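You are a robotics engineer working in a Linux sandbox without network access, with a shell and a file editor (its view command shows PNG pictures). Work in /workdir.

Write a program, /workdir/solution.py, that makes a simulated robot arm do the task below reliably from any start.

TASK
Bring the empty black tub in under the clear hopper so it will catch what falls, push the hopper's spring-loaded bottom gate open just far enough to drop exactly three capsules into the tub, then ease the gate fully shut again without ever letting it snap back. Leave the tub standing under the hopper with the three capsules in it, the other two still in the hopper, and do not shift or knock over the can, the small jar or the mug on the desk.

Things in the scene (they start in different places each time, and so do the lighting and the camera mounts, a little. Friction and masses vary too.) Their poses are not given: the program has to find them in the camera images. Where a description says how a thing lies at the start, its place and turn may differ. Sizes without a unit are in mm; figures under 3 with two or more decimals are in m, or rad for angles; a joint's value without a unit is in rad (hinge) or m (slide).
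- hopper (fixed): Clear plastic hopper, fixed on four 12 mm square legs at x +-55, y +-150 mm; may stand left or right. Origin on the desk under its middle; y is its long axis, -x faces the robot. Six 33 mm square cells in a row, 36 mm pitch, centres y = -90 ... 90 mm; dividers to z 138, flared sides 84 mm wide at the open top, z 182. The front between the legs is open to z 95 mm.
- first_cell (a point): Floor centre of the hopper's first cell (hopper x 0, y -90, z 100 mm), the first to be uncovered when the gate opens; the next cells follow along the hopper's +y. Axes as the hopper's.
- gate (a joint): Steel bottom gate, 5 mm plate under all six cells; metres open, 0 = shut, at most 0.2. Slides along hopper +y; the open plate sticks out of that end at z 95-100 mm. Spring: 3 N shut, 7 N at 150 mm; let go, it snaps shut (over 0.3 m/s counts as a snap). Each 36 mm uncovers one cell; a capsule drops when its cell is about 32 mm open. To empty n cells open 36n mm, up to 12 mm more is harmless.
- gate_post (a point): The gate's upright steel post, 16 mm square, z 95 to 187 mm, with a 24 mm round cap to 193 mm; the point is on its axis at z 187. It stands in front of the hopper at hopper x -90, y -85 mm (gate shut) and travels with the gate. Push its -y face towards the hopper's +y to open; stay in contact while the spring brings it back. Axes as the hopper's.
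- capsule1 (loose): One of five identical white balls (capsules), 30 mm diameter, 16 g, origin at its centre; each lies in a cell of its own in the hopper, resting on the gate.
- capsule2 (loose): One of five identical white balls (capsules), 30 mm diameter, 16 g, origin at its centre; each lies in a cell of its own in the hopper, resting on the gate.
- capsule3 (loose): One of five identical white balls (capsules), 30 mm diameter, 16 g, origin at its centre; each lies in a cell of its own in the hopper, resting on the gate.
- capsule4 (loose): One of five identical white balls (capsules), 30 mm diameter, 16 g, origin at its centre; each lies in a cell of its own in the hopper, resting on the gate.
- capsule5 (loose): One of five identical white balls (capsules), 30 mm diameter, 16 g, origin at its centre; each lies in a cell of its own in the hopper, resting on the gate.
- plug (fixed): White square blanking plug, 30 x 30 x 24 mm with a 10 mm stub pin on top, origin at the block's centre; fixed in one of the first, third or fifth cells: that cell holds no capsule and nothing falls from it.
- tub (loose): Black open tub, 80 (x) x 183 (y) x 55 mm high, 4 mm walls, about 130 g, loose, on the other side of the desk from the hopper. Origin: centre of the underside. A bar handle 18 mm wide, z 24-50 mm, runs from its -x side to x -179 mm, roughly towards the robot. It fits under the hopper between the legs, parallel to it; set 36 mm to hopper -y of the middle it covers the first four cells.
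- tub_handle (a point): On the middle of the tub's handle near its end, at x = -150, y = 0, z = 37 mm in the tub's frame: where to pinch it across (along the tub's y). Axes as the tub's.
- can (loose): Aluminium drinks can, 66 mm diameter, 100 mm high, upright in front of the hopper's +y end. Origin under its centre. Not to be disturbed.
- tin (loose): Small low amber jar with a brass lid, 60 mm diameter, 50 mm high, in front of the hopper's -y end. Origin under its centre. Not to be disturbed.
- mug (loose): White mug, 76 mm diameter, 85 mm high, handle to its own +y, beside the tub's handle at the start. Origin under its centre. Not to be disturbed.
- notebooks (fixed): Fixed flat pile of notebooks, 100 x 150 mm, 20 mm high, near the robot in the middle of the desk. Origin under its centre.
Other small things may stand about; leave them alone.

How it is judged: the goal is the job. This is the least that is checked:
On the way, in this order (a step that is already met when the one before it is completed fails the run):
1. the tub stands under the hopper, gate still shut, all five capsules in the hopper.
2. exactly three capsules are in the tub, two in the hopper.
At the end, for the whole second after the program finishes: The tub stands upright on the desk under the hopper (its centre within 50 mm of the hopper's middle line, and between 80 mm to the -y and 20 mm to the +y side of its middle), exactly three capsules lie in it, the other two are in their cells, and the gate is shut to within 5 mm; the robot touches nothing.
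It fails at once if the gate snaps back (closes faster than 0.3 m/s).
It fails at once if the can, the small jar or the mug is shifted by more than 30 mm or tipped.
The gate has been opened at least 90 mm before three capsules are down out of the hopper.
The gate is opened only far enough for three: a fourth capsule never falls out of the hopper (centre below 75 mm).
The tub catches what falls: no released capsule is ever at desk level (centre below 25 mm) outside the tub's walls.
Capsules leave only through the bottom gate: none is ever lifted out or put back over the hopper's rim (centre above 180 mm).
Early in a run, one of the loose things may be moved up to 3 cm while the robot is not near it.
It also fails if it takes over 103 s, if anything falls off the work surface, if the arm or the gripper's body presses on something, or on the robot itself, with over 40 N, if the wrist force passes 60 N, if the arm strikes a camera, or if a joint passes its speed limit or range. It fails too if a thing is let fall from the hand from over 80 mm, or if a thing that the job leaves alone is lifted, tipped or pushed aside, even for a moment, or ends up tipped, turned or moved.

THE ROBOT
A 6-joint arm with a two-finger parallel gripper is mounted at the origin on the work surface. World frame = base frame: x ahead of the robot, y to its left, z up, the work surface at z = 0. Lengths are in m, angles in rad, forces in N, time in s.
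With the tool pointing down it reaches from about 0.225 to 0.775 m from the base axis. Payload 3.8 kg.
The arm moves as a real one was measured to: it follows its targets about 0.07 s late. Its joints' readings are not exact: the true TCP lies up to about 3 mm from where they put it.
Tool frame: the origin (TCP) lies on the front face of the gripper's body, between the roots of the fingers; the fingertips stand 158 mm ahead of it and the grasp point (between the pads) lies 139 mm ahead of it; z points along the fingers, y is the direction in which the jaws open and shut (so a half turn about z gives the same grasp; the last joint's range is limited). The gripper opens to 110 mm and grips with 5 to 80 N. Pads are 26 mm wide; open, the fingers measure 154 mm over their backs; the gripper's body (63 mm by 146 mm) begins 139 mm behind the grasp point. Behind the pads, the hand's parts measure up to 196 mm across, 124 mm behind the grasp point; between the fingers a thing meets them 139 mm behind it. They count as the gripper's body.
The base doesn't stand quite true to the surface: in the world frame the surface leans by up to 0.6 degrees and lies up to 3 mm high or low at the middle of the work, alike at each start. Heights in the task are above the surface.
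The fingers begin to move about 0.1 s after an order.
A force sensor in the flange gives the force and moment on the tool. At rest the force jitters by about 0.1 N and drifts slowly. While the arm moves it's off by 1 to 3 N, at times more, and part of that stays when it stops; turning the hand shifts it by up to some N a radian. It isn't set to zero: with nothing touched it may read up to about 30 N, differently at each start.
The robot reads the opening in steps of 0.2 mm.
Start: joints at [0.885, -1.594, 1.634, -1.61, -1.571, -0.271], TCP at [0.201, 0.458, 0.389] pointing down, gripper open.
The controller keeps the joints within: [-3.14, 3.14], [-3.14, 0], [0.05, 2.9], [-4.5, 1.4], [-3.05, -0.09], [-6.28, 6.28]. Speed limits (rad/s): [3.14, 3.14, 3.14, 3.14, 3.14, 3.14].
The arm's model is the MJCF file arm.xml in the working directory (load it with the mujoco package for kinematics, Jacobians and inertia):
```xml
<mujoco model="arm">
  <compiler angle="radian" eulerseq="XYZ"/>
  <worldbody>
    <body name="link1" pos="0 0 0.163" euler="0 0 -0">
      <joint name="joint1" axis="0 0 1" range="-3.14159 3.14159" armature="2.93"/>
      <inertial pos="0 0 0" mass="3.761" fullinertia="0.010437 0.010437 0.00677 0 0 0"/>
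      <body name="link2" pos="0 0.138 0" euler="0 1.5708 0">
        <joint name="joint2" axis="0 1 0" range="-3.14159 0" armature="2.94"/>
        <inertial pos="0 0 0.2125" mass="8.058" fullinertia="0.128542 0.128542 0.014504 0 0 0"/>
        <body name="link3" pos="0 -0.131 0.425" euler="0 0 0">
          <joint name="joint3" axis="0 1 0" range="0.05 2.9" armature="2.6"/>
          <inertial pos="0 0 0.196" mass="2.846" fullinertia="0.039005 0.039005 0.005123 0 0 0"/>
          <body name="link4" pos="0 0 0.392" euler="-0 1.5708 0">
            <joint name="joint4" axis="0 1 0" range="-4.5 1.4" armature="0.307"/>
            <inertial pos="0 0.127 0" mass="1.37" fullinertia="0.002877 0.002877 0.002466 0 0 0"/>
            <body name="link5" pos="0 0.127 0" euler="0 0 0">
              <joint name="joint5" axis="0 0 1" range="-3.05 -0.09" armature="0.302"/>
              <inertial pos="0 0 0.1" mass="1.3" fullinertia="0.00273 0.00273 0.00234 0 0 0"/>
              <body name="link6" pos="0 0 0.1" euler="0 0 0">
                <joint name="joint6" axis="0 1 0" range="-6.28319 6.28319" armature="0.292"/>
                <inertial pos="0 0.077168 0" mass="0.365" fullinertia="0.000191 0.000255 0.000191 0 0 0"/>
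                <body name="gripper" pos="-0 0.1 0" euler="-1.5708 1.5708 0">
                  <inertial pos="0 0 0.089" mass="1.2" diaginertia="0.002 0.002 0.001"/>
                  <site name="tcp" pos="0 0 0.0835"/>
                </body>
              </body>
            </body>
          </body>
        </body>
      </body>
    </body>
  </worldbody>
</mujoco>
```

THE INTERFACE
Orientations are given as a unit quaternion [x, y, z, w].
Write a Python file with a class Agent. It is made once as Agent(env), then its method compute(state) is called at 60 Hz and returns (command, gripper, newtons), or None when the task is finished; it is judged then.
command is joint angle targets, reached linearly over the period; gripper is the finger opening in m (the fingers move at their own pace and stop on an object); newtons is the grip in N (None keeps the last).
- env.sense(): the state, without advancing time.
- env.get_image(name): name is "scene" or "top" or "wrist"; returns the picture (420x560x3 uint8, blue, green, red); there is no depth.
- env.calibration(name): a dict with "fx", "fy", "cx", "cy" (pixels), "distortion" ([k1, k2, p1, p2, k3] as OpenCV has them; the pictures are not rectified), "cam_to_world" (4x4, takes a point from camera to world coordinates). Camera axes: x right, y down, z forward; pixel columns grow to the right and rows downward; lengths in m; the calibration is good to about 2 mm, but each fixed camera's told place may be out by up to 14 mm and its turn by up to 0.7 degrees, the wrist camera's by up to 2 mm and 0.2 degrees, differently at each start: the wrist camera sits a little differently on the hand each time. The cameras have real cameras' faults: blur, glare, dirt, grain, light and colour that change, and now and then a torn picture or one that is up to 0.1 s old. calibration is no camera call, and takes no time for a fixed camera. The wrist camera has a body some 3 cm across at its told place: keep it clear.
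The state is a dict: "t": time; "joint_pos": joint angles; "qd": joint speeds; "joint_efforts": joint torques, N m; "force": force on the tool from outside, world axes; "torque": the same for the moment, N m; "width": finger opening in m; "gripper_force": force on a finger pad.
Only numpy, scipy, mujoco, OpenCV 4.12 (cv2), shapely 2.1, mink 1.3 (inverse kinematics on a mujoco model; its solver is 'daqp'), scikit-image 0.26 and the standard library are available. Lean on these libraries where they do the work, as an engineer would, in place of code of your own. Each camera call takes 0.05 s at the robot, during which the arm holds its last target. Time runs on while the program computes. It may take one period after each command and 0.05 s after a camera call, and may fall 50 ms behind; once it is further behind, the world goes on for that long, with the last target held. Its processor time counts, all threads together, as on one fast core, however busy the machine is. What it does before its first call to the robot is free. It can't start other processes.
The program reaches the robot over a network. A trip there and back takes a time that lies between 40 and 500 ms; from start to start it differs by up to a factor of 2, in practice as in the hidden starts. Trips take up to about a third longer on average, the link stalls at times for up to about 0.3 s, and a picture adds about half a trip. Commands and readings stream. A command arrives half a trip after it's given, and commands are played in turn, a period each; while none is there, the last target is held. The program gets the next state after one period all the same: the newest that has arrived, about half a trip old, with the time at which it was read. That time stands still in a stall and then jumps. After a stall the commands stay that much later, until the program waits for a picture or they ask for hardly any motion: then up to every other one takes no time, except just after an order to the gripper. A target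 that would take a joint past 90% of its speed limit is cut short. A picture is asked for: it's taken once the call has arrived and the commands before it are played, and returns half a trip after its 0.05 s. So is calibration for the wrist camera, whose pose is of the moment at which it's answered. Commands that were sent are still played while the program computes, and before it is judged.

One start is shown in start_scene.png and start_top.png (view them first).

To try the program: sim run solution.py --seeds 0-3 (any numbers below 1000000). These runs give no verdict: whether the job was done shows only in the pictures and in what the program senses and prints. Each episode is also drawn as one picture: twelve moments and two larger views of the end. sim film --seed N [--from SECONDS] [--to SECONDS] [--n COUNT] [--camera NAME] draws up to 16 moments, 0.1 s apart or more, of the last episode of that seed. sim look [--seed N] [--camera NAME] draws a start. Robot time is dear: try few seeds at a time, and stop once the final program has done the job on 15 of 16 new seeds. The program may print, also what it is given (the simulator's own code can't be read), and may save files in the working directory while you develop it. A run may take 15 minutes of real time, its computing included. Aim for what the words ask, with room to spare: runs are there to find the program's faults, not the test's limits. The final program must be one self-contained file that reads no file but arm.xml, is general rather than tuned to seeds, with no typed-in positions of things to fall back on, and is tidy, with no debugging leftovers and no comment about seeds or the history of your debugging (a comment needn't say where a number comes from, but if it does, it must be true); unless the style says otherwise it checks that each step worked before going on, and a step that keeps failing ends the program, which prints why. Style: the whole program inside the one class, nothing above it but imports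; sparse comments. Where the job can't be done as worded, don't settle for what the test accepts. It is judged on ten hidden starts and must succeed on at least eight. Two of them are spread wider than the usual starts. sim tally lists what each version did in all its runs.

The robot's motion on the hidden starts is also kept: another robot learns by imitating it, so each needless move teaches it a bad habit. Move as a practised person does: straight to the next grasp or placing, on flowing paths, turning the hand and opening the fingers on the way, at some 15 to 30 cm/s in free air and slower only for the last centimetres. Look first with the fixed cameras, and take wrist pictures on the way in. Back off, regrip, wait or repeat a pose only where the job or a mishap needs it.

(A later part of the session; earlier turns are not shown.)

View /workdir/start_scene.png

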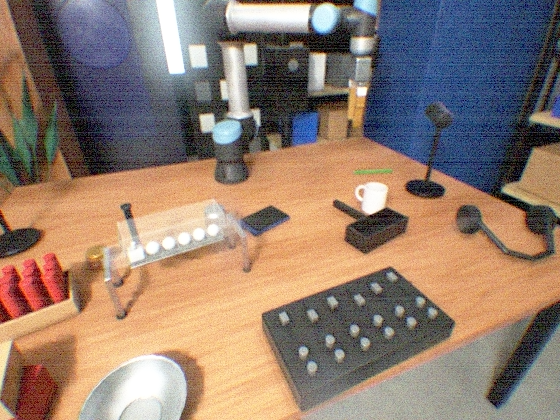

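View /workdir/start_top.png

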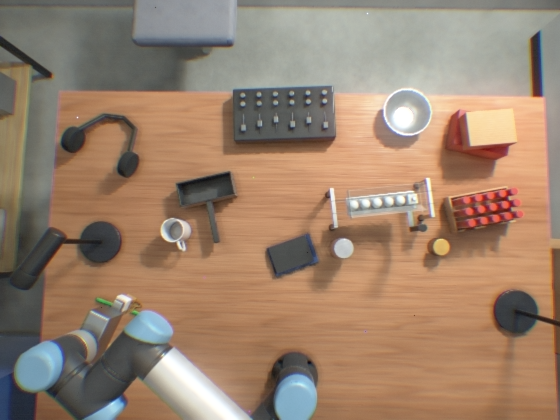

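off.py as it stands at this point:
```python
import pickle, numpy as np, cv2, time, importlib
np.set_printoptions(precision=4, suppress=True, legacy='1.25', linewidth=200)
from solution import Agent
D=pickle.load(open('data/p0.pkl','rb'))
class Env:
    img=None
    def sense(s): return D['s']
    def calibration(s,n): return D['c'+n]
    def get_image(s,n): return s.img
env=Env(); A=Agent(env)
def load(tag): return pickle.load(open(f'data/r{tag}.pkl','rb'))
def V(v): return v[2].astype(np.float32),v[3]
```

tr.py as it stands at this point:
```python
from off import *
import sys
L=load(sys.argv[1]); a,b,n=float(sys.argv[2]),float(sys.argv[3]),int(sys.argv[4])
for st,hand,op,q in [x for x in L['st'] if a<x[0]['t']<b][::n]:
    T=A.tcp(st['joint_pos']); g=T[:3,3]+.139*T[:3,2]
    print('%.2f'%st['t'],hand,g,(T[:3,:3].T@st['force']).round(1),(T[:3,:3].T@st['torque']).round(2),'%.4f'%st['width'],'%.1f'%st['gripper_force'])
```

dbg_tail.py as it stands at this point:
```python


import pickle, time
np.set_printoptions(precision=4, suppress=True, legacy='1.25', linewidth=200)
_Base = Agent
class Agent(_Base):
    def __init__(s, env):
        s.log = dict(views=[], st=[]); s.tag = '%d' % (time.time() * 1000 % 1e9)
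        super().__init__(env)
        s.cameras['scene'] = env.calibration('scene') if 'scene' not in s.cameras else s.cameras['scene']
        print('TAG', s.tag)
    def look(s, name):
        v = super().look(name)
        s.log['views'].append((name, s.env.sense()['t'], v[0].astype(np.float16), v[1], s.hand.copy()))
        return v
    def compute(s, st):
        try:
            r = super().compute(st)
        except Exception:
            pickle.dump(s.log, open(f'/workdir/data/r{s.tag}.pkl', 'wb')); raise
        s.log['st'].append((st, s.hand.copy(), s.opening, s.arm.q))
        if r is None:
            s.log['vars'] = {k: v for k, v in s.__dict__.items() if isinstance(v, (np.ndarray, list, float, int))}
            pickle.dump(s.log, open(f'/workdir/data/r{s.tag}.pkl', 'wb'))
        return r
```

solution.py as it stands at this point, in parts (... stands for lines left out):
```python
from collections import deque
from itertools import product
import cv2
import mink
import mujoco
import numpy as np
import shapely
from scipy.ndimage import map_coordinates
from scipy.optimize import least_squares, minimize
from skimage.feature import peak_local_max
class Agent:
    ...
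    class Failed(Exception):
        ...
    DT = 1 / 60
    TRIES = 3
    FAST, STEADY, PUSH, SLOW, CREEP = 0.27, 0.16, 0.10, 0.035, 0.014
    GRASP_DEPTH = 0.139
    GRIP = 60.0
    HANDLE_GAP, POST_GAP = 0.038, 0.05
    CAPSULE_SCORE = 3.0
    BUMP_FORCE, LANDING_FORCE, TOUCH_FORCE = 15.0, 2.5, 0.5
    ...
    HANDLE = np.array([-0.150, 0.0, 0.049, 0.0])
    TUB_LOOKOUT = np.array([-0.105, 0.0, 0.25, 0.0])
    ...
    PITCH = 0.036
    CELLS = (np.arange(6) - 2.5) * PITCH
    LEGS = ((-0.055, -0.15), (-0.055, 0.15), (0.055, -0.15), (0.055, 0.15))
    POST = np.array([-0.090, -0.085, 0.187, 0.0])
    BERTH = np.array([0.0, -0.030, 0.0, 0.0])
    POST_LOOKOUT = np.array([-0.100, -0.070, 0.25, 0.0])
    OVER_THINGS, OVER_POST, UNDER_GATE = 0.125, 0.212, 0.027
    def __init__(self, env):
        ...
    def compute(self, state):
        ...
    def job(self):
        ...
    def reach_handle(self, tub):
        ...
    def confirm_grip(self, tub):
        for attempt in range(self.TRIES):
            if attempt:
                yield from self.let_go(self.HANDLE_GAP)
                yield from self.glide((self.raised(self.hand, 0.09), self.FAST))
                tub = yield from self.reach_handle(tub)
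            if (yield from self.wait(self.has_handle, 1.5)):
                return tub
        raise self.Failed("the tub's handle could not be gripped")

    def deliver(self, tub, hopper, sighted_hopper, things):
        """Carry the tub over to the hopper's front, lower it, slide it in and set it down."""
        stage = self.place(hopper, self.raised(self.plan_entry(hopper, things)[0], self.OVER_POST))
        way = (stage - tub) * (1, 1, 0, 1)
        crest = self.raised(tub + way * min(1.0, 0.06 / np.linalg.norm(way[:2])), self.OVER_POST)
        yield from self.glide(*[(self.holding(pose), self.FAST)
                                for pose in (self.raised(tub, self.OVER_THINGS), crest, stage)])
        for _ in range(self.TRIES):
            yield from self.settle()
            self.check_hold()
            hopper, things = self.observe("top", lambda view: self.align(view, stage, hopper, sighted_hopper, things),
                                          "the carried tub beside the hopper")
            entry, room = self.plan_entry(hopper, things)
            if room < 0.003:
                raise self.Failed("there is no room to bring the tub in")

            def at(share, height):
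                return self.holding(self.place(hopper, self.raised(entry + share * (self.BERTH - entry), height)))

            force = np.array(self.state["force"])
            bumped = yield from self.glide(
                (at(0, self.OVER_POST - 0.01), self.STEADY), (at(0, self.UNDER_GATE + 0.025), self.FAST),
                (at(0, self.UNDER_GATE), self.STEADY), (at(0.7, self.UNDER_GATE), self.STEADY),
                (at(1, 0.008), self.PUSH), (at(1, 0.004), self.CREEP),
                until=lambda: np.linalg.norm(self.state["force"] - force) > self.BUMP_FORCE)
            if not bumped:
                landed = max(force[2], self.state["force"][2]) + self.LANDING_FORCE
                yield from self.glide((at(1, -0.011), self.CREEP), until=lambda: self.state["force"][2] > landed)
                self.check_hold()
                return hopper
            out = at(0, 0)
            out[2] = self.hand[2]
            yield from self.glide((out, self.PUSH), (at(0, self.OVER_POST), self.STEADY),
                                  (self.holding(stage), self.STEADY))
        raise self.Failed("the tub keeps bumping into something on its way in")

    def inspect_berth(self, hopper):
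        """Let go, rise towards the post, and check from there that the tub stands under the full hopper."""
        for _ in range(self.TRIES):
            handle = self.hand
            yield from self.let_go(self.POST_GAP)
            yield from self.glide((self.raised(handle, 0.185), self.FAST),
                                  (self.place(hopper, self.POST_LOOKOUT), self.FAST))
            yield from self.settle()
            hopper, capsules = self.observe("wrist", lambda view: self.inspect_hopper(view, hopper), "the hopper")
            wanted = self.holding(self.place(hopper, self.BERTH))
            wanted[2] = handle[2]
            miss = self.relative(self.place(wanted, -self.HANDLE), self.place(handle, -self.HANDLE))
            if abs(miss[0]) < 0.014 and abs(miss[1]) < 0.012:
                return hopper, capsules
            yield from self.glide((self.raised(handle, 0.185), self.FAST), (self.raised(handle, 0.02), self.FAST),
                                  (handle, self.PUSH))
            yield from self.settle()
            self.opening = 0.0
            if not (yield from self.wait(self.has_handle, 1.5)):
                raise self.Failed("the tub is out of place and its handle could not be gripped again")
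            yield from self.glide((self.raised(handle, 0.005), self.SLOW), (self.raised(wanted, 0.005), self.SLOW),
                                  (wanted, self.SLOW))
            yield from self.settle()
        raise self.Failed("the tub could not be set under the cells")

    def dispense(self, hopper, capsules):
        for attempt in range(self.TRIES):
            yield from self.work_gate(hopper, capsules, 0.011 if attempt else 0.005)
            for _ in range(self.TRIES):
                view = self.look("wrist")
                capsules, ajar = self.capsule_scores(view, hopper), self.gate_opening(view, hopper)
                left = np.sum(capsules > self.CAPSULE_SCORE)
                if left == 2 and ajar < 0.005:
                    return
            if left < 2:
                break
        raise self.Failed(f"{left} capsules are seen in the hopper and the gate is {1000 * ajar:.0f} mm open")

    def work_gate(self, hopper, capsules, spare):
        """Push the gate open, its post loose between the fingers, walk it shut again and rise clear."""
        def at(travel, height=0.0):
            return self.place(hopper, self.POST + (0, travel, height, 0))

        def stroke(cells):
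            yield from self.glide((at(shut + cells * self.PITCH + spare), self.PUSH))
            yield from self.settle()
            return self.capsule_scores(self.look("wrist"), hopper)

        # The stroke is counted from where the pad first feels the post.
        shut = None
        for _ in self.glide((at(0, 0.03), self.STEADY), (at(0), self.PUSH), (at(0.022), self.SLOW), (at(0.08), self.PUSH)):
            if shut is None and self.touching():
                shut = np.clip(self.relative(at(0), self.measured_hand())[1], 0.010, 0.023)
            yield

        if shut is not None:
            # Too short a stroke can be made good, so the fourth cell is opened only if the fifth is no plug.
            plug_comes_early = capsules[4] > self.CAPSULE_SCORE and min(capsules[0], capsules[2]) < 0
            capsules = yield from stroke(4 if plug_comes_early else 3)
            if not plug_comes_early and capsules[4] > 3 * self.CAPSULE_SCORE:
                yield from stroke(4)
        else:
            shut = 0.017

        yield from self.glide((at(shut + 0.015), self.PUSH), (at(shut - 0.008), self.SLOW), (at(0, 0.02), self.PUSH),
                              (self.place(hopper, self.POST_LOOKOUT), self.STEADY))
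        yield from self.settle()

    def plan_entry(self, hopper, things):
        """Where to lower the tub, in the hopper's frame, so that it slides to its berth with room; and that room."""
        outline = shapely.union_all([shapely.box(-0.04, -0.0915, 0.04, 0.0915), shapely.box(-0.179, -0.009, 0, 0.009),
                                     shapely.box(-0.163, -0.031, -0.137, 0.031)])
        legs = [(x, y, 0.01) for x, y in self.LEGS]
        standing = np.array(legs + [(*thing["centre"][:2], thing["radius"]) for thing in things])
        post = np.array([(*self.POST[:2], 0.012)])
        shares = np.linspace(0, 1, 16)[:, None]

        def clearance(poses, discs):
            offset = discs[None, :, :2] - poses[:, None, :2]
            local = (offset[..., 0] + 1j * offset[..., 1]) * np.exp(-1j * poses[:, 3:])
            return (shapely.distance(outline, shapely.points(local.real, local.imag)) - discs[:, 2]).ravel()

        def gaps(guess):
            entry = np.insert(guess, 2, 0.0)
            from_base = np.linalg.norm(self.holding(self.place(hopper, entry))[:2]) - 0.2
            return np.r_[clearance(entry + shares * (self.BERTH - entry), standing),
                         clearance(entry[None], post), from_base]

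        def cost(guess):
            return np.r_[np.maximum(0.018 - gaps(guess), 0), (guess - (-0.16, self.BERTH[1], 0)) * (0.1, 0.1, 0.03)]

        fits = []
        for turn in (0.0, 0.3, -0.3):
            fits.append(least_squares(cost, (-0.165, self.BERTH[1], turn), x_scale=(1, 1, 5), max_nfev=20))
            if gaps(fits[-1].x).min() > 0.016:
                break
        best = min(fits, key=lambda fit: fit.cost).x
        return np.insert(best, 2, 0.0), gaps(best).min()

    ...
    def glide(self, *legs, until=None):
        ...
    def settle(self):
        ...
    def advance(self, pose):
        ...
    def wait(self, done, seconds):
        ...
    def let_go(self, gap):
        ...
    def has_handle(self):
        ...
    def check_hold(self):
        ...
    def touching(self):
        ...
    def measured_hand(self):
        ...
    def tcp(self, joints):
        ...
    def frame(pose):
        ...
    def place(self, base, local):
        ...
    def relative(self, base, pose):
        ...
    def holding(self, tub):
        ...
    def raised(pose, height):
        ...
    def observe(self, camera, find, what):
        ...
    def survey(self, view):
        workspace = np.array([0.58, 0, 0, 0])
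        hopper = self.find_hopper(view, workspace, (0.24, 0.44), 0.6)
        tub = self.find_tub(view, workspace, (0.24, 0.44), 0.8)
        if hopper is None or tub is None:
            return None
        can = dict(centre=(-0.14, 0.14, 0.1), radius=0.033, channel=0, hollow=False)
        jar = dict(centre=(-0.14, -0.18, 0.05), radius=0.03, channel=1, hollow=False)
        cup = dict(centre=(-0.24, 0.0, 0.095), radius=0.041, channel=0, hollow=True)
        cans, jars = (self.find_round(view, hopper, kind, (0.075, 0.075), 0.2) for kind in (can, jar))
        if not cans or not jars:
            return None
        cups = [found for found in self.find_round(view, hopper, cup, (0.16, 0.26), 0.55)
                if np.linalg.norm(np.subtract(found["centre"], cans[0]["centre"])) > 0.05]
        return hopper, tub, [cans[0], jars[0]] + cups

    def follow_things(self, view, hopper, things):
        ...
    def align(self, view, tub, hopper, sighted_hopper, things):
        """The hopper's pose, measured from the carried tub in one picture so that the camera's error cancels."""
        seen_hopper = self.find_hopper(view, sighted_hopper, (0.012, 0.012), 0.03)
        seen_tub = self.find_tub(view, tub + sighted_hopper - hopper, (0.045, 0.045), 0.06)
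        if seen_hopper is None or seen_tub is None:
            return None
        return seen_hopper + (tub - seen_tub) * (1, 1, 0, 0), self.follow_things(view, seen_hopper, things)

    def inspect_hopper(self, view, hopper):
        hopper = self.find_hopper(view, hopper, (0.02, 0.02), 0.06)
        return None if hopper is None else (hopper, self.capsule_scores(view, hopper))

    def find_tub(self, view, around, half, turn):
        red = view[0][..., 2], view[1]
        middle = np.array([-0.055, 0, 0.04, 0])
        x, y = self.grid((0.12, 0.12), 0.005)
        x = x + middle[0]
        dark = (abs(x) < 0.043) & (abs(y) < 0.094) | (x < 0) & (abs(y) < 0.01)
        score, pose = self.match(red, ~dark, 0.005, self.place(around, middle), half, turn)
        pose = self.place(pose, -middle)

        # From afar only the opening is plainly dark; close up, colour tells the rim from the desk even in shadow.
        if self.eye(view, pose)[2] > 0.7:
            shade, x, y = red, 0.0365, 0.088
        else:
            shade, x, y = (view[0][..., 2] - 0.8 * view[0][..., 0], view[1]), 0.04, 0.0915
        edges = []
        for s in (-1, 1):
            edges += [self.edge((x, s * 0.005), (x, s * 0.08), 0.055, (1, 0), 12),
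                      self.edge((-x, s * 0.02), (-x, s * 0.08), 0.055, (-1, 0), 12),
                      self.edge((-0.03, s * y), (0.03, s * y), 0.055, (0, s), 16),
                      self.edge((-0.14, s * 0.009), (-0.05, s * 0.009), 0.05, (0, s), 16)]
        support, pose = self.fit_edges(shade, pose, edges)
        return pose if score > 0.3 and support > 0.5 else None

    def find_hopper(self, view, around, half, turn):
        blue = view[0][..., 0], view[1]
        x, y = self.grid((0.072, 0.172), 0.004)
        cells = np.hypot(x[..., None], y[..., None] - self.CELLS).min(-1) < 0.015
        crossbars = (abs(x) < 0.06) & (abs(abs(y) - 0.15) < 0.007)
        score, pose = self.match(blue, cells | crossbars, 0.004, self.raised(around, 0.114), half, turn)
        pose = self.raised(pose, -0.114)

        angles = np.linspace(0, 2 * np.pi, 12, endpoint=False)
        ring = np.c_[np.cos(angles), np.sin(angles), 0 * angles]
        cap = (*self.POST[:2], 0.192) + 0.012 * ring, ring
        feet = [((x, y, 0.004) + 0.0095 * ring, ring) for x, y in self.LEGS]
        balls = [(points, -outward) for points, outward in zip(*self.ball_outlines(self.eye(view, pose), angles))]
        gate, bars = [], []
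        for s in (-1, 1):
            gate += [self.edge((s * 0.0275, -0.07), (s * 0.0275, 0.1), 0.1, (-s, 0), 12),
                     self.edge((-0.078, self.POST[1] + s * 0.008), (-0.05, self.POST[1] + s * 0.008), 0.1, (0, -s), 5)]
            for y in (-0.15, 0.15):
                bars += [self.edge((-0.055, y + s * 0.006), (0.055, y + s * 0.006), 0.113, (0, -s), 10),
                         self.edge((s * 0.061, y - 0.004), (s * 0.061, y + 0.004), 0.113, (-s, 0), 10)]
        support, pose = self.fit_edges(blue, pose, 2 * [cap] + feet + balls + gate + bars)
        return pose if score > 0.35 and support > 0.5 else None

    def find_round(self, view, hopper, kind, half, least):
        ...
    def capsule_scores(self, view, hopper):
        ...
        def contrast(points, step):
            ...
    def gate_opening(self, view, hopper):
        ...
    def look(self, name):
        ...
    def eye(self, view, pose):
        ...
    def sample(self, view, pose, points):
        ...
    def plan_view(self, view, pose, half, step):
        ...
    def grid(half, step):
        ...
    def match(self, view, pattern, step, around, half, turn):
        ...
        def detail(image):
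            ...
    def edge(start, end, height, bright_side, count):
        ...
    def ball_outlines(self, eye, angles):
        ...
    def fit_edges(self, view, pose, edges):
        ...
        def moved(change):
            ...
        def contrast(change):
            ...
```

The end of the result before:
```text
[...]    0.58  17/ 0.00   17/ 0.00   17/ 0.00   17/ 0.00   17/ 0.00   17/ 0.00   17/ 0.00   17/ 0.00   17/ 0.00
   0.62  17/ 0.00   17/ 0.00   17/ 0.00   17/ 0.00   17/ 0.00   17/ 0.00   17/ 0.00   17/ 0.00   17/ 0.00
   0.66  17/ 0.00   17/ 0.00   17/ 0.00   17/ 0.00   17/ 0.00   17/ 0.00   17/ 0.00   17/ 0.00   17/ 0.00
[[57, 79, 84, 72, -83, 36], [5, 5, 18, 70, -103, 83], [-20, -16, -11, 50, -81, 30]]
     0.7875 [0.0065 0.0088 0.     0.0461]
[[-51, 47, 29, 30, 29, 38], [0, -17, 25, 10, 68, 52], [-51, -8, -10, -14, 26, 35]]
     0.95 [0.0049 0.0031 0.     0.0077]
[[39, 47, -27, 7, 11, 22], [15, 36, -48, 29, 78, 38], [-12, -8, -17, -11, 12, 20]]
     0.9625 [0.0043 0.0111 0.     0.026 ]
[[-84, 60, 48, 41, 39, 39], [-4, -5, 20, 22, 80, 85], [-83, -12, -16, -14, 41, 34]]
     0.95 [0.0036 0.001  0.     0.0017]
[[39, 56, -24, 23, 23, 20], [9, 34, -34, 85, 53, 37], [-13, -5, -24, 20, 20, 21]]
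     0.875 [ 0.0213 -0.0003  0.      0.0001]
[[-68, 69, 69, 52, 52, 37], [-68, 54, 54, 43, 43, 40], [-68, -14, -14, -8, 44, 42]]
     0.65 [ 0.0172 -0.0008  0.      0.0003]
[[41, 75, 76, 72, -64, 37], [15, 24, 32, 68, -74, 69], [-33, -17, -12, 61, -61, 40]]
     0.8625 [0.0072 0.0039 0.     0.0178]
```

```bash
cd /workdir; python - <<'E'
s=open('solution.py').read()
def sub(a,b,new):
    global s
    i=s.index(a); j=s.index(b,i); s=s[:i]+new+s[j:]
sub('''            hopper, capsules = self.observe("wrist", lambda view: self.inspect_hopper''','''            yield from self.glide((self.raised(handle, 0.185), self.FAST), (self.raised(handle, 0.02)''','''            hopper, tub, capsules = self.observe("wrist", lambda view: self.inspect(view, hopper),
                                                 "the hopper with the tub under it")
            berth = self.place(hopper, self.BERTH)
            if np.all(abs(self.relative(berth, tub)[:2]) < (0.014, 0.012)):
                return hopper, capsules
            height = handle[2] - self.HANDLE[2]
            handle, wanted = (self.raised(self.holding(pose), height) for pose in (tub, berth))
''')
s=s.replace("check from there that the tub stands under the full hopper.","check from there that the tub stands under the cells.")
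sub('''        for attempt in range(self.TRIES):
            yield from self.work_gate''','''            for _ in range(self.TRIES):''','''        for attempt in range(self.TRIES):
            if attempt:
                hopper, _, capsules = self.observe("wrist", lambda view: self.inspect(view, hopper),
                                                   "the hopper with the tub under it")
            yield from self.work_gate(hopper, capsules)
''')
sub('''    def work_gate''','''    def plan_entry''','''    def work_gate(self, hopper, capsules):
        """Push the gate open, its post loose between the fingers, walk it shut again and rise clear."""
        def at(travel, height=0.0):
            return self.place(hopper, self.POST + (0, travel, height, 0))

        # The stroke is counted from where the pad first feels the post.
        slack = self.POST_GAP / 2 - 0.008
        shut = None
        for _ in self.glide((at(0, 0.03), self.STEADY), (at(0), self.PUSH), (at(slack + 0.005), self.SLOW),
                            (at(0.08), self.PUSH)):
            if shut is None and self.touching():
                shut = np.clip(self.relative(at(0), self.measured_hand())[1], slack - 0.007, slack + 0.006)
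            yield

        if shut is not None:
            # Too short a stroke can be made good, so the fourth cell is opened only if the fifth is no plug.
            cells = 4 if capsules[4] > self.CAPSULE_SCORE and min(capsules[0], capsules[2]) < 0 else 3
            spare = 0.005
            while True:
                yield from self.glide((at(shut + cells * self.PITCH + spare), self.PUSH))
                yield from self.settle()
                capsules = self.capsule_scores(self.look("wrist"), hopper)
                if cells == 3 and capsules[4] > 3 * self.CAPSULE_SCORE:
                    cells = 4
                elif capsules[cells - 1] > 0.7 * capsules[cells] and spare < 0.01:
                    spare = 0.01
                else:
                    break

        shut = shut or slack
        yield from self.glide((at(shut + 0.015), self.PUSH), (at(shut - 0.008), self.SLOW), (at(0, 0.02), self.PUSH),
                              (self.place(hopper, self.POST_LOOKOUT), self.STEADY))
        yield from self.settle()

''')
sub('''    def inspect_hopper''','''    def find_tub''','''    def inspect(self, view, hopper):
        hopper = self.find_hopper(view, hopper, (0.02, 0.02), 0.06)
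        if hopper is None:
            return None
        support, tub = self.fit_tub(view, self.place(hopper, self.BERTH), ends=False)
        return (hopper, tub, self.capsule_scores(view, hopper)) if support > 0.4 else None

''')
sub('''    def find_tub''','''    def find_hopper''','''    def find_tub(self, view, around, half, turn):
        middle = np.array([-0.055, 0, 0.04, 0])
        x, y = self.grid((0.12, 0.12), 0.005)
        x = x + middle[0]
        dark = (abs(x) < 0.043) & (abs(y) < 0.094) | (x < 0) & (abs(y) < 0.01)
        score, pose = self.match((view[0][..., 2], view[1]), ~dark, 0.005, self.place(around, middle), half, turn)
        support, pose = self.fit_tub(view, self.place(pose, -middle))
        return pose if score > 0.3 and support > 0.5 else None

    def fit_tub(self, view, pose, ends=True):
        # From afar only the opening is plainly dark; close up, colour tells the rim from the desk even in shadow.
        if self.eye(view, pose)[2] > 0.7:
            shade, x, y = view[0][..., 2], 0.0365, 0.088
        else:
            shade, x, y = view[0][..., 2] - 0.8 * view[0][..., 0], 0.04, 0.0915
        edges = []
        for s in (-1, 1):
            edges += [self.edge((x, s * 0.005), (x, s * 0.08), 0.055, (1, 0), 12),
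                      self.edge((-x, s * 0.02), (-x, s * 0.08), 0.055, (-1, 0), 12),
                      self.edge((-0.14, s * 0.009), (-0.05, s * 0.009), 0.05, (0, s), 16)]
            if ends:
                edges.append(self.edge((-0.03, s * y), (0.03, s * y), 0.055, (0, s), 16))
        return self.fit_edges((shade, view[1]), pose, edges)

''')
s=s.replace('''        can = dict(centre''','''        # These centres, in the hopper's frame, are those of the windows searched.
        can = dict(centre''')
open('solution.py','w').write(s)
E
cat > dbg_tail.py <<'E'


import pickle, time
np.set_printoptions(precision=4, suppress=True, legacy='1.25', linewidth=200)
_Base = Agent
class Agent(_Base):
    def __init__(s, env):
        s.log = dict(views=[], st=[]); s.tag = '%d' % (time.time() * 1000 % 1e9)
        super().__init__(env)
        print('TAG', s.tag)
    def look(s, name):
        v = super().look(name)
        s.log['views'].append((name, s.env.sense()['t'], v[0].astype(np.float16), v[1], s.hand.copy()))
        return v
    def plan_entry(s, h, th):
        r = super().plan_entry(h, th); print('entry', h, r[0], round(r[1], 3), [(t['centre'][:2] * 1e3).round().tolist() for t in th]); return r
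    def inspect(s, v, h):
        r = super().inspect(v, h)
        print('inspect', None if r is None else ((s.relative(s.place(r[0], s.BERTH), r[1]) * 1e3).round(1), s.land)); return r
    def let_go(s, g):
        s.land = round(s.hand[2], 4); return super().let_go(g)
    def capsule_scores(s, v, h):
        r = super().capsule_scores(v, h); print('caps', r.round(), 'gate', round(s.gate_opening(v, h), 3)); return r
    def compute(s, st):
        try:
            r = super().compute(st)
        except Exception:
            pickle.dump(s.log, open(f'/workdir/data/r{s.tag}.pkl', 'wb')); raise
        s.log['st'].append((st, s.hand.copy(), s.opening, s.arm.q))
        if r is None:
            pickle.dump(s.log, open(f'/workdir/data/r{s.tag}.pkl', 'wb'))
        return r
E
cat solution.py dbg_tail.py > dev.py; sim run dev.py --seeds 0,2,13,45
```

```text
seed 0: ran (22.04 s, 0.45 s of it while the program computed)
  peaks (forces smoothed over 0.04 s; joint_speed as a share of its limit): {'wrist_N': 7.09, 'joint_speed': 0.26}
  printed:
    TAG 219160575
    entry [ 0.6718  0.2246  0.     -0.2511] [-0.16 -0.03  0.    0.  ] 0.018 [[-131.0, 128.0], [-125.0, -186.0]]
    entry [ 0.6687  0.223   0.     -0.2512] [-0.16 -0.03  0.    0.  ] 0.018 [[-131.0, 131.0], [-125.0, -186.0]]
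    caps [ 31.  50. -30.  21.  18.  18.] gate -0.001
    inspect (array([  2.8,  -0.5,   0. , -10.8]), 0.0486)
    caps [ -4. -21. -33.   7.  47.  45.] gate 0.147
    caps [-12.  -5. -20.  -6.  12.  14.] gate -0.001
    Done: three capsules let out over the tub, two left in the hopper, gate shut.
seed 2: ran (21.33 s, 0.47 s of it while the program computed)
  peaks (forces smoothed over 0.04 s; joint_speed as a share of its limit): {'wrist_N': 6.12, 'joint_speed': 0.28}
  printed:
    TAG 219162425
    entry [ 0.5606  0.3128  0.     -0.2039] [-0.1712 -0.0345  0.      0.1979] 0.017 [[-125.0, 131.0], [-128.0, -183.0], [-286.0, 34.0]]
    entry [ 0.5662  0.3102  0.     -0.202 ] [-0.1712 -0.0345  0.      0.1979] 0.017 [[-125.0, 131.0], [-128.0, -183.0], [-286.0, 34.0]]
    caps [ 59.  77.  71.  70. -67.  48.] gate -0.0
    inspect (array([ 5.8, -0.4,  0. ,  0.6]), 0.0458)
    caps [  3.  19.  -6.  63. -77.  69.] gate 0.112
    caps [-23. -12. -10.  63. -66.  47.] gate -0.0
    Done: three capsules let out over the tub, two left in the hopper, gate shut.
seed 13: ran (19.96 s, 0.55 s of it while the program computed)
  peaks (forces smoothed over 0.04 s; joint_speed as a share of its limit): {'wrist_N': 6.09, 'joint_speed': 0.36}
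  printed:
    TAG 219160781
    entry [ 0.5542 -0.0882  0.     -0.1219] [-0.16 -0.03  0.    0.  ] 0.018 [[-128.0, 122.0], [-158.0, -177.0]]
    entry [ 0.5573 -0.0823  0.     -0.1219] [-0.16 -0.03  0.    0.  ] 0.018 [[-128.0, 122.0], [-158.0, -177.0]]
    caps [ 32.  72.  71.  69. -58.  39.] gate -0.0
    inspect (array([2.3, 0.7, 0. , 0.1]), 0.0444)
    caps [ 12.  64.   0.  66. -73.  72.] gate 0.112
    caps [-33. -15.  -9.  62. -55.  40.] gate -0.0
    Done: three capsules let out over the tub, two left in the hopper, gate shut.
seed 45: ran (21.11 s, 0.63 s of it while the program computed)
  peaks (forces smoothed over 0.04 s; joint_speed as a share of its limit): {'wrist_N': 7.0, 'joint_speed': 0.26}
  printed:
    TAG 219160521
    entry [0.6831 0.213  0.     0.1537] [-0.16 -0.03  0.    0.  ] 0.018 [[-134.0, 140.0], [-143.0, -189.0], [-361.0, 247.0]]
    entry [0.6855 0.2106 0.     0.1536] [-0.16 -0.03  0.    0.  ] 0.018 [[-134.0, 140.0], [-143.0, -189.0], [-361.0, 247.0]]
    caps [ 36.  66. -61.  37.  33.  21.] gate -0.0
    inspect (array([  3.5,  -0.8,   0. , -13. ]), 0.0483)
    caps [ -1.  -8. -72.   9.  55.  67.] gate 0.148
    caps [-25. -14. -56. -12.  36.  20.] gate -0.0
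    Done: three capsules let out over the tub, two left in the hopper, gate shut.
seed 0 drawn, picture: /workdir/pics/film_18_0.png
seed 2 drawn, picture: /workdir/pics/film_18_2.png
seed 13 drawn, picture: /workdir/pics/film_18_13.png
seed 45 drawn, picture: /workdir/pics/film_18_45.png
4 run
```

```bash
cd /workdir; cat > an.py <<'E'
from off import *
import sys
for tag in sys.argv[1:]:
    L=load(tag); S=L['st']; t=np.array([s[0]['t'] for s in S]); F=np.array([s[0]['force'] for s in S]); M=np.array([s[0]['torque'] for s in S]); H=np.array([s[1] for s in S]); op=np.array([s[2] for s in S])
    t0=L['views'][3][1]; i0=np.argmax(t>=t0); i1=np.where(op==0)[0][-1]
    G=np.array([(lambda T:T[:3,3]+.139*T[:3,2])(A.tcp(s[0]['joint_pos'])) for s in S])
    j=i0+np.argmax(G[i0:i1,2]<.056); b=F[i0+3]
    ip=np.where(op==0)[0][0]
    tf=np.array([s[0]['gripper_force'] for s in S]); k=np.where((tf>.5)&(np.arange(len(S))>i1+40))[0]
    v=np.linalg.norm(G[4:]-G[:-4],axis=1)/np.maximum(t[4:]-t[:-4],.03)
    print(tag,'insert dF',abs(F[i0:j]-b).max(0).round(1),'land dF',(F[j:i1+15]-b).max(0).round(1),'pick dF',abs(F[ip-40:ip+8]-F[ip-60]).max(0).round(1),'pad gaps',int((np.diff(k)>1).sum()),'vmax gate %.3f'%v[k[0]:k[-1]].max(),'vmax %.2f'%v.max(),'looks',[round(x[1],1) for x in L['views']])
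E
python an.py 219160575 219162425 219160781 219160521; sim film --seed 2 --from 9.5 --to 12.5 --n 12 --camera wrist
```

View /workdir/pics/film_18_2.png

```text
219160575 insert dF [2.7 1.8 2.3] land dF [-0.1  1.4  6.7] pick dF [2.5 1.6 4.9] pad gaps 0 vmax gate 0.100 vmax 0.27 looks [0.5, 4.3, 6.0, 9.4, 14.2, 17.5, 20.7]
219162425 insert dF [2.  1.8 5.5] land dF [-0.2  1.3  6.4] pick dF [2.6 1.1 4.3] pad gaps 0 vmax gate 0.100 vmax 0.27 looks [0.5, 3.9, 5.6, 8.7, 14.0, 17.0, 20.0]
219160781 insert dF [2.8 1.7 2.2] land dF [0.1 0.6 5.7] pick dF [2.5 2.1 3.2] pad gaps 0 vmax gate 0.100 vmax 0.27 looks [0.3, 3.0, 4.5, 7.6, 12.6, 15.6, 18.5]
219160521 insert dF [2.1 1.3 2. ] land dF [0.4 1.2 5.7] pick dF [2.2 1.4 2.8] pad gaps 0 vmax gate 0.100 vmax 0.27 looks [0.3, 4.1, 5.8, 8.5, 13.2, 16.5, 19.6]
picture: /workdir/pics/part_0_2.png
```

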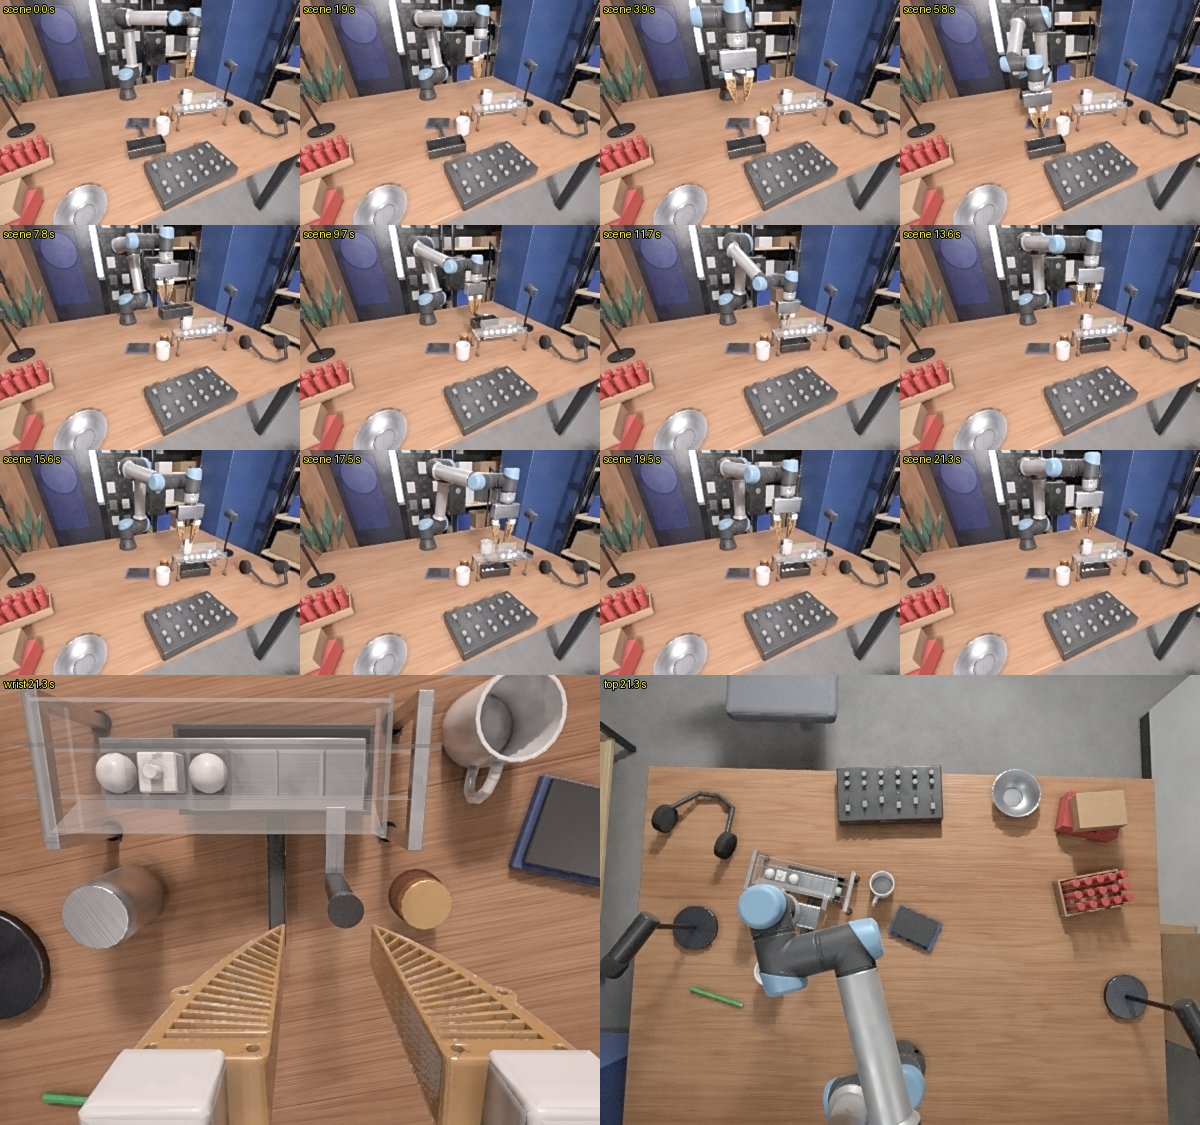

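```bash
cd /workdir; python tr.py 219162425 8.9 13.2 4
```

View /workdir/pics/part_0_2.png

```text
8.91 [ 0.2369  0.3141  0.2591 -0.0057] [0.2359 0.3145 0.2609] [ 1.5 -4.3 13.6] [ 0.15  0.18 -0.02] 0.0156 59.9
8.97 [ 0.2383  0.3133  0.254  -0.0052] [0.2359 0.3145 0.2609] [ 1.3 -4.6 13.4] [ 0.15  0.18 -0.01] 0.0156 59.9
9.04 [ 0.2399  0.3123  0.244  -0.0047] [0.2361 0.3144 0.2606] [ 1.6 -4.5 13.1] [ 0.13  0.22 -0.02] 0.0156 59.9
9.10 [ 0.2411  0.3116  0.2296 -0.0042] [0.2365 0.3142 0.2597] [ 1.9 -4.  12.3] [ 0.14  0.25 -0.01] 0.0156 59.9
9.18 [ 0.2415  0.3114  0.2125 -0.0041] [0.2379 0.3136 0.2555] [ 1.6 -3.7 11.7] [ 0.12  0.19 -0.03] 0.0156 59.9
9.24 [ 0.2416  0.3114  0.1946 -0.0041] [0.2396 0.3128 0.2471] [ 1.1 -3.5 11.7] [ 0.16  0.14 -0.02] 0.0156 59.9
9.31 [ 0.2416  0.3114  0.1766 -0.0041] [0.241  0.312  0.2339] [ 0.9 -4.  11.6] [ 0.17  0.12 -0.02] 0.0156 59.9
9.38 [ 0.2416  0.3114  0.1586 -0.0041] [0.2416 0.3116 0.2175] [ 1.2 -4.1 12. ] [ 0.17  0.14 -0.02] 0.0156 59.9
9.44 [ 0.2416  0.3114  0.1406 -0.0041] [0.2416 0.3114 0.1997] [ 0.5 -3.9 12.7] [ 0.15  0.17 -0.02] 0.0156 59.9
9.50 [ 0.2416  0.3114  0.1232 -0.0041] [0.2416 0.3114 0.1839] [ 1.5 -4.6 13.8] [ 0.14  0.16 -0.02] 0.0156 59.9
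9.58 [ 0.2416  0.3114  0.1074 -0.0041] [0.2416 0.3114 0.1614] [ 0.7 -4.3 13.7] [ 0.13  0.17 -0.02] 0.0156 59.9
9.62 [ 0.2421  0.3114  0.0942 -0.0046] [0.2415 0.3114 0.1524] [ 2.  -4.3 13.6] [ 0.14  0.17 -0.02] 0.0156 59.9
9.62 [ 0.2443  0.3113  0.0847 -0.0072] [0.2415 0.3114 0.1524] [ 2.  -4.3 13.6] [ 0.14  0.17 -0.02] 0.0156 59.9
9.78 [ 0.2494  0.3113  0.0791 -0.0131] [0.2408 0.3109 0.1168] [ 2.3 -4.9 18.8] [ 0.24  0.41 -0.  ] 0.0156 59.9
9.84 [ 0.2575  0.3113  0.0766 -0.0225] [0.2411 0.3111 0.1138] [ 1.9 -4.2  8. ] [ 0.15  0.19 -0.03] 0.0156 59.9
9.91 [ 0.2674  0.3113  0.076  -0.034 ] [0.2421 0.3117 0.1045] [ 1.5 -4.6 11.9] [ 0.11  0.12 -0.02] 0.0156 59.9
9.97 [ 0.2779  0.3113  0.076  -0.0462] [0.2424 0.3113 0.0922] [ 2.  -4.8 13.7] [ 0.15  0.36 -0.02] 0.0156 59.9
10.05 [ 0.2884  0.3113  0.076  -0.0584] [0.2455 0.3111 0.0825] [ 2.8 -4.  13.8] [ 0.15  0.43 -0.02] 0.0156 59.9
10.11 [ 0.2989  0.3112  0.076  -0.0705] [0.2507 0.3111 0.0783] [ 3.  -4.4 14.6] [ 0.16  0.4  -0.03] 0.0156 59.9
10.18 [ 0.3094  0.3112  0.076  -0.0827] [0.2604 0.3112 0.0762] [ 3.2 -4.8 14.1] [ 0.16  0.29 -0.03] 0.0156 59.9
10.25 [ 0.32    0.3112  0.076  -0.0949] [0.2707 0.3112 0.0759] [ 2.1 -5.  13.4] [ 0.16  0.2  -0.02] 0.0156 59.9
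10.31 [ 0.3305  0.3112  0.076  -0.1071] [0.2799 0.3113 0.0759] [ 1.3 -4.3 13.8] [ 0.15  0.19 -0.02] 0.0156 59.9
10.38 [ 0.3409  0.3111  0.076  -0.1192] [0.2905 0.3112 0.0759] [ 2.6 -4.3 13.1] [ 0.16  0.17 -0.01] 0.0156 59.9
10.44 [ 0.3508  0.3111  0.0757 -0.1307] [0.301  0.3112 0.0759] [ 1.8 -4.  13.4] [ 0.16  0.19 -0.03] 0.0156 59.9
10.51 [ 0.3597  0.3111  0.0748 -0.1409] [0.3115 0.3112 0.0759] [ 1.7 -3.8 13.1] [ 0.15  0.17 -0.03] 0.0156 59.9
10.58 [ 0.3673  0.3111  0.0733 -0.1496] [0.3233 0.3112 0.0759] [ 1.2 -4.2 13.4] [ 0.15  0.19 -0.02] 0.0156 59.9
10.64 [ 0.374   0.3111  0.0713 -0.1572] [0.3325 0.3111 0.0759] [ 1.3 -3.9 14.1] [ 0.16  0.18 -0.01] 0.0156 59.9
10.71 [ 0.3802  0.311   0.069  -0.1643] [0.3429 0.3111 0.0758] [ 0.8 -3.1 13.4] [ 0.15  0.14 -0.03] 0.0156 59.9
10.77 [ 0.3864  0.311   0.0668 -0.1714] [0.3514 0.3111 0.0755] [ 1.1 -3.9 13.2] [ 0.14  0.12 -0.02] 0.0156 59.9
10.85 [ 0.3926  0.311   0.0645 -0.1784] [0.3622 0.3111 0.0742] [ 1.4 -4.5 12.9] [ 0.15  0.08 -0.02] 0.0156 59.9
10.92 [ 0.3987  0.311   0.0623 -0.1854] [0.3695 0.311  0.0725] [ 1.4 -4.3 12.5] [ 0.14  0.13 -0.02] 0.0156 59.9
10.97 [ 0.4045  0.3109  0.0601 -0.192 ] [0.3752 0.311  0.0707] [ 1.4 -3.9 12.6] [ 0.14  0.16 -0.02] 0.0156 59.9
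11.04 [ 0.4091  0.3109  0.0582 -0.1972] [0.3814 0.311  0.0684] [ 1.6 -3.8 13.1] [ 0.16  0.18 -0.02] 0.0156 59.9
11.11 [ 0.4119  0.3109  0.0567 -0.2004] [0.3875 0.311  0.0662] [ 2.6 -4.  12.7] [ 0.14  0.18 -0.01] 0.0156 59.9
11.18 [ 0.413   0.3109  0.0555 -0.2017] [0.3937 0.3109 0.0639] [ 1.7 -4.1 13.2] [ 0.15  0.18 -0.01] 0.0156 59.9
11.23 [ 0.4132  0.3109  0.0545 -0.202 ] [0.399  0.3109 0.062 ] [ 1.7 -4.2 13.3] [ 0.15  0.15 -0.02] 0.0156 59.9
11.31 [ 0.4132  0.3109  0.0536 -0.202 ] [0.4053 0.3109 0.0596] [ 1.3 -4.7 13. ] [ 0.13  0.09 -0.02] 0.0156 59.9
11.38 [ 0.4132  0.3109  0.0527 -0.202 ] [0.4099 0.3108 0.0575] [ 0.8 -4.8 13.6] [ 0.13  0.06 -0.02] 0.0156 59.9
11.43 [ 0.4132  0.3109  0.0518 -0.202 ] [0.4117 0.3108 0.0564] [ 0.9 -3.6 13.2] [ 0.12  0.07 -0.03] 0.0156 59.9
11.50 [ 0.4132  0.3109  0.0509 -0.202 ] [0.4128 0.3108 0.0552] [ 1.2 -4.6 13.3] [ 0.14  0.12 -0.01] 0.0156 59.9
11.57 [ 0.4132  0.3109  0.05   -0.202 ] [0.4131 0.3108 0.0541] [ 1.1 -4.3 13.3] [ 0.15  0.16 -0.02] 0.0156 59.9
11.65 [ 0.4132  0.3109  0.049  -0.202 ] [0.4131 0.3109 0.0531] [ 1.3 -4.5 13. ] [ 0.15  0.18 -0.01] 0.0156 59.9
11.72 [ 0.4132  0.3109  0.0481 -0.202 ] [0.4131 0.3109 0.0523] [ 0.9 -4.2 12.8] [ 0.14  0.18 -0.02] 0.0156 59.9
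11.78 [ 0.4132  0.3109  0.0472 -0.202 ] [0.4131 0.3109 0.0514] [ 0.9 -4.3 12.2] [0.12 0.15 0.  ] 0.0156 59.9
11.84 [ 0.4132  0.3109  0.0462 -0.202 ] [0.4131 0.3109 0.0506] [ 1.2 -4.3 11.8] [ 0.11  0.08 -0.01] 0.0156 59.9
11.91 [ 0.4132  0.3109  0.0458 -0.202 ] [0.4132 0.3109 0.0498] [ 1.9 -4.3  9.3] [0.1  0.14 0.  ] 0.0156 60.0
11.97 [ 0.4132  0.3109  0.0458 -0.202 ] [0.4134 0.311  0.049 ] [ 2.4 -4.3  7.1] [0.1  0.19 0.  ] 0.0156 60.0
12.04 [ 0.4132  0.3109  0.0458 -0.202 ] [0.4134 0.3111 0.0482] [ 2.8 -4.3  7.3] [-0.    0.22 -0.05] 0.0156 60.0
12.11 [ 0.4132  0.3109  0.0458 -0.202 ] [0.4134 0.3111 0.0473] [ 3.1 -3.8  7.4] [-0.    0.21 -0.06] 0.0156 60.0
12.18 [ 0.4132  0.3109  0.0458 -0.202 ] [0.4134 0.3111 0.0464] [ 3.  -3.5  7.3] [-0.05  0.19 -0.05] 0.0156 60.0
12.25 [ 0.4132  0.3109  0.0458 -0.202 ] [0.4134 0.3111 0.0461] [ 1.3 -4.  10. ] [0.08 0.04 0.01] 0.0174 7.1
12.31 [ 0.4132  0.3109  0.0459 -0.202 ] [0.4133 0.3109 0.0459] [ 0.8 -4.3 11.9] [ 0.16  0.02 -0.01] 0.0326 0.0
12.37 [ 0.4132  0.3109  0.0473 -0.202 ] [0.4132 0.3109 0.0458] [ 1.1 -4.2 11.7] [ 0.15  0.01 -0.  ] 0.0450 0.0
12.44 [ 0.4132  0.3109  0.0524 -0.202 ] [0.4132 0.3109 0.0458] [ 0.8 -4.3 11.8] [ 0.14  0.   -0.02] 0.0490 0.0
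12.51 [ 0.4132  0.3109  0.0627 -0.202 ] [0.4132 0.3109 0.0458] [ 1.  -4.3 11.4] [ 0.15  0.01 -0.01] 0.0498 0.0
12.57 [ 0.4132  0.3109  0.0778 -0.202 ] [0.4132 0.3109 0.0458] [ 0.7 -4.2 11.5] [ 0.15  0.01 -0.01] 0.0500 0.0
12.64 [ 0.4132  0.3109  0.0953 -0.202 ] [0.4132 0.3109 0.0461] [ 1.2 -4.6 11.8] [ 0.14 -0.01 -0.  ] 0.0500 0.0
12.71 [ 0.4132  0.3109  0.1133 -0.202 ] [0.413  0.3108 0.0482] [ 0.9 -4.4 12.9] [ 0.15  0.02 -0.  ] 0.0500 0.0
12.78 [ 0.4132  0.3109  0.1313 -0.202 ] [0.4128 0.3107 0.0554] [ 0.7 -3.4 14.2] [ 0.17  0.02 -0.  ] 0.0500 0.0
12.84 [ 0.4132  0.3109  0.1493 -0.202 ] [0.4128 0.3107 0.0655] [ 0.8 -2.8 13.7] [ 0.17  0.01 -0.01] 0.0500 0.0
12.90 [ 0.4132  0.3109  0.1673 -0.202 ] [0.413  0.3108 0.079 ] [ 1.7 -3.8 13.3] [ 0.17  0.01 -0.  ] 0.0500 0.0
12.97 [ 0.4132  0.3109  0.1852 -0.202 ] [0.4132 0.3109 0.0988] [ 1.  -4.5 12.8] [ 0.16  0.01 -0.03] 0.0500 0.0
13.04 [ 0.4138  0.3103  0.2027 -0.202 ] [0.4133 0.3109 0.117 ] [ 1.2 -4.2 11.9] [ 0.17  0.02 -0.01] 0.0500 0.0
13.10 [ 0.4161  0.3074  0.2179 -0.202 ] [0.4133 0.3109 0.1328] [ 0.6 -3.5 12.3] [ 0.16  0.02 -0.01] 0.0500 0.0
13.17 [ 0.4215  0.3009  0.2296 -0.202 ] [0.4133 0.311  0.1508] [ 0.6 -3.9 11.9] [ 0.16  0.01 -0.01] 0.0500 0.0
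```

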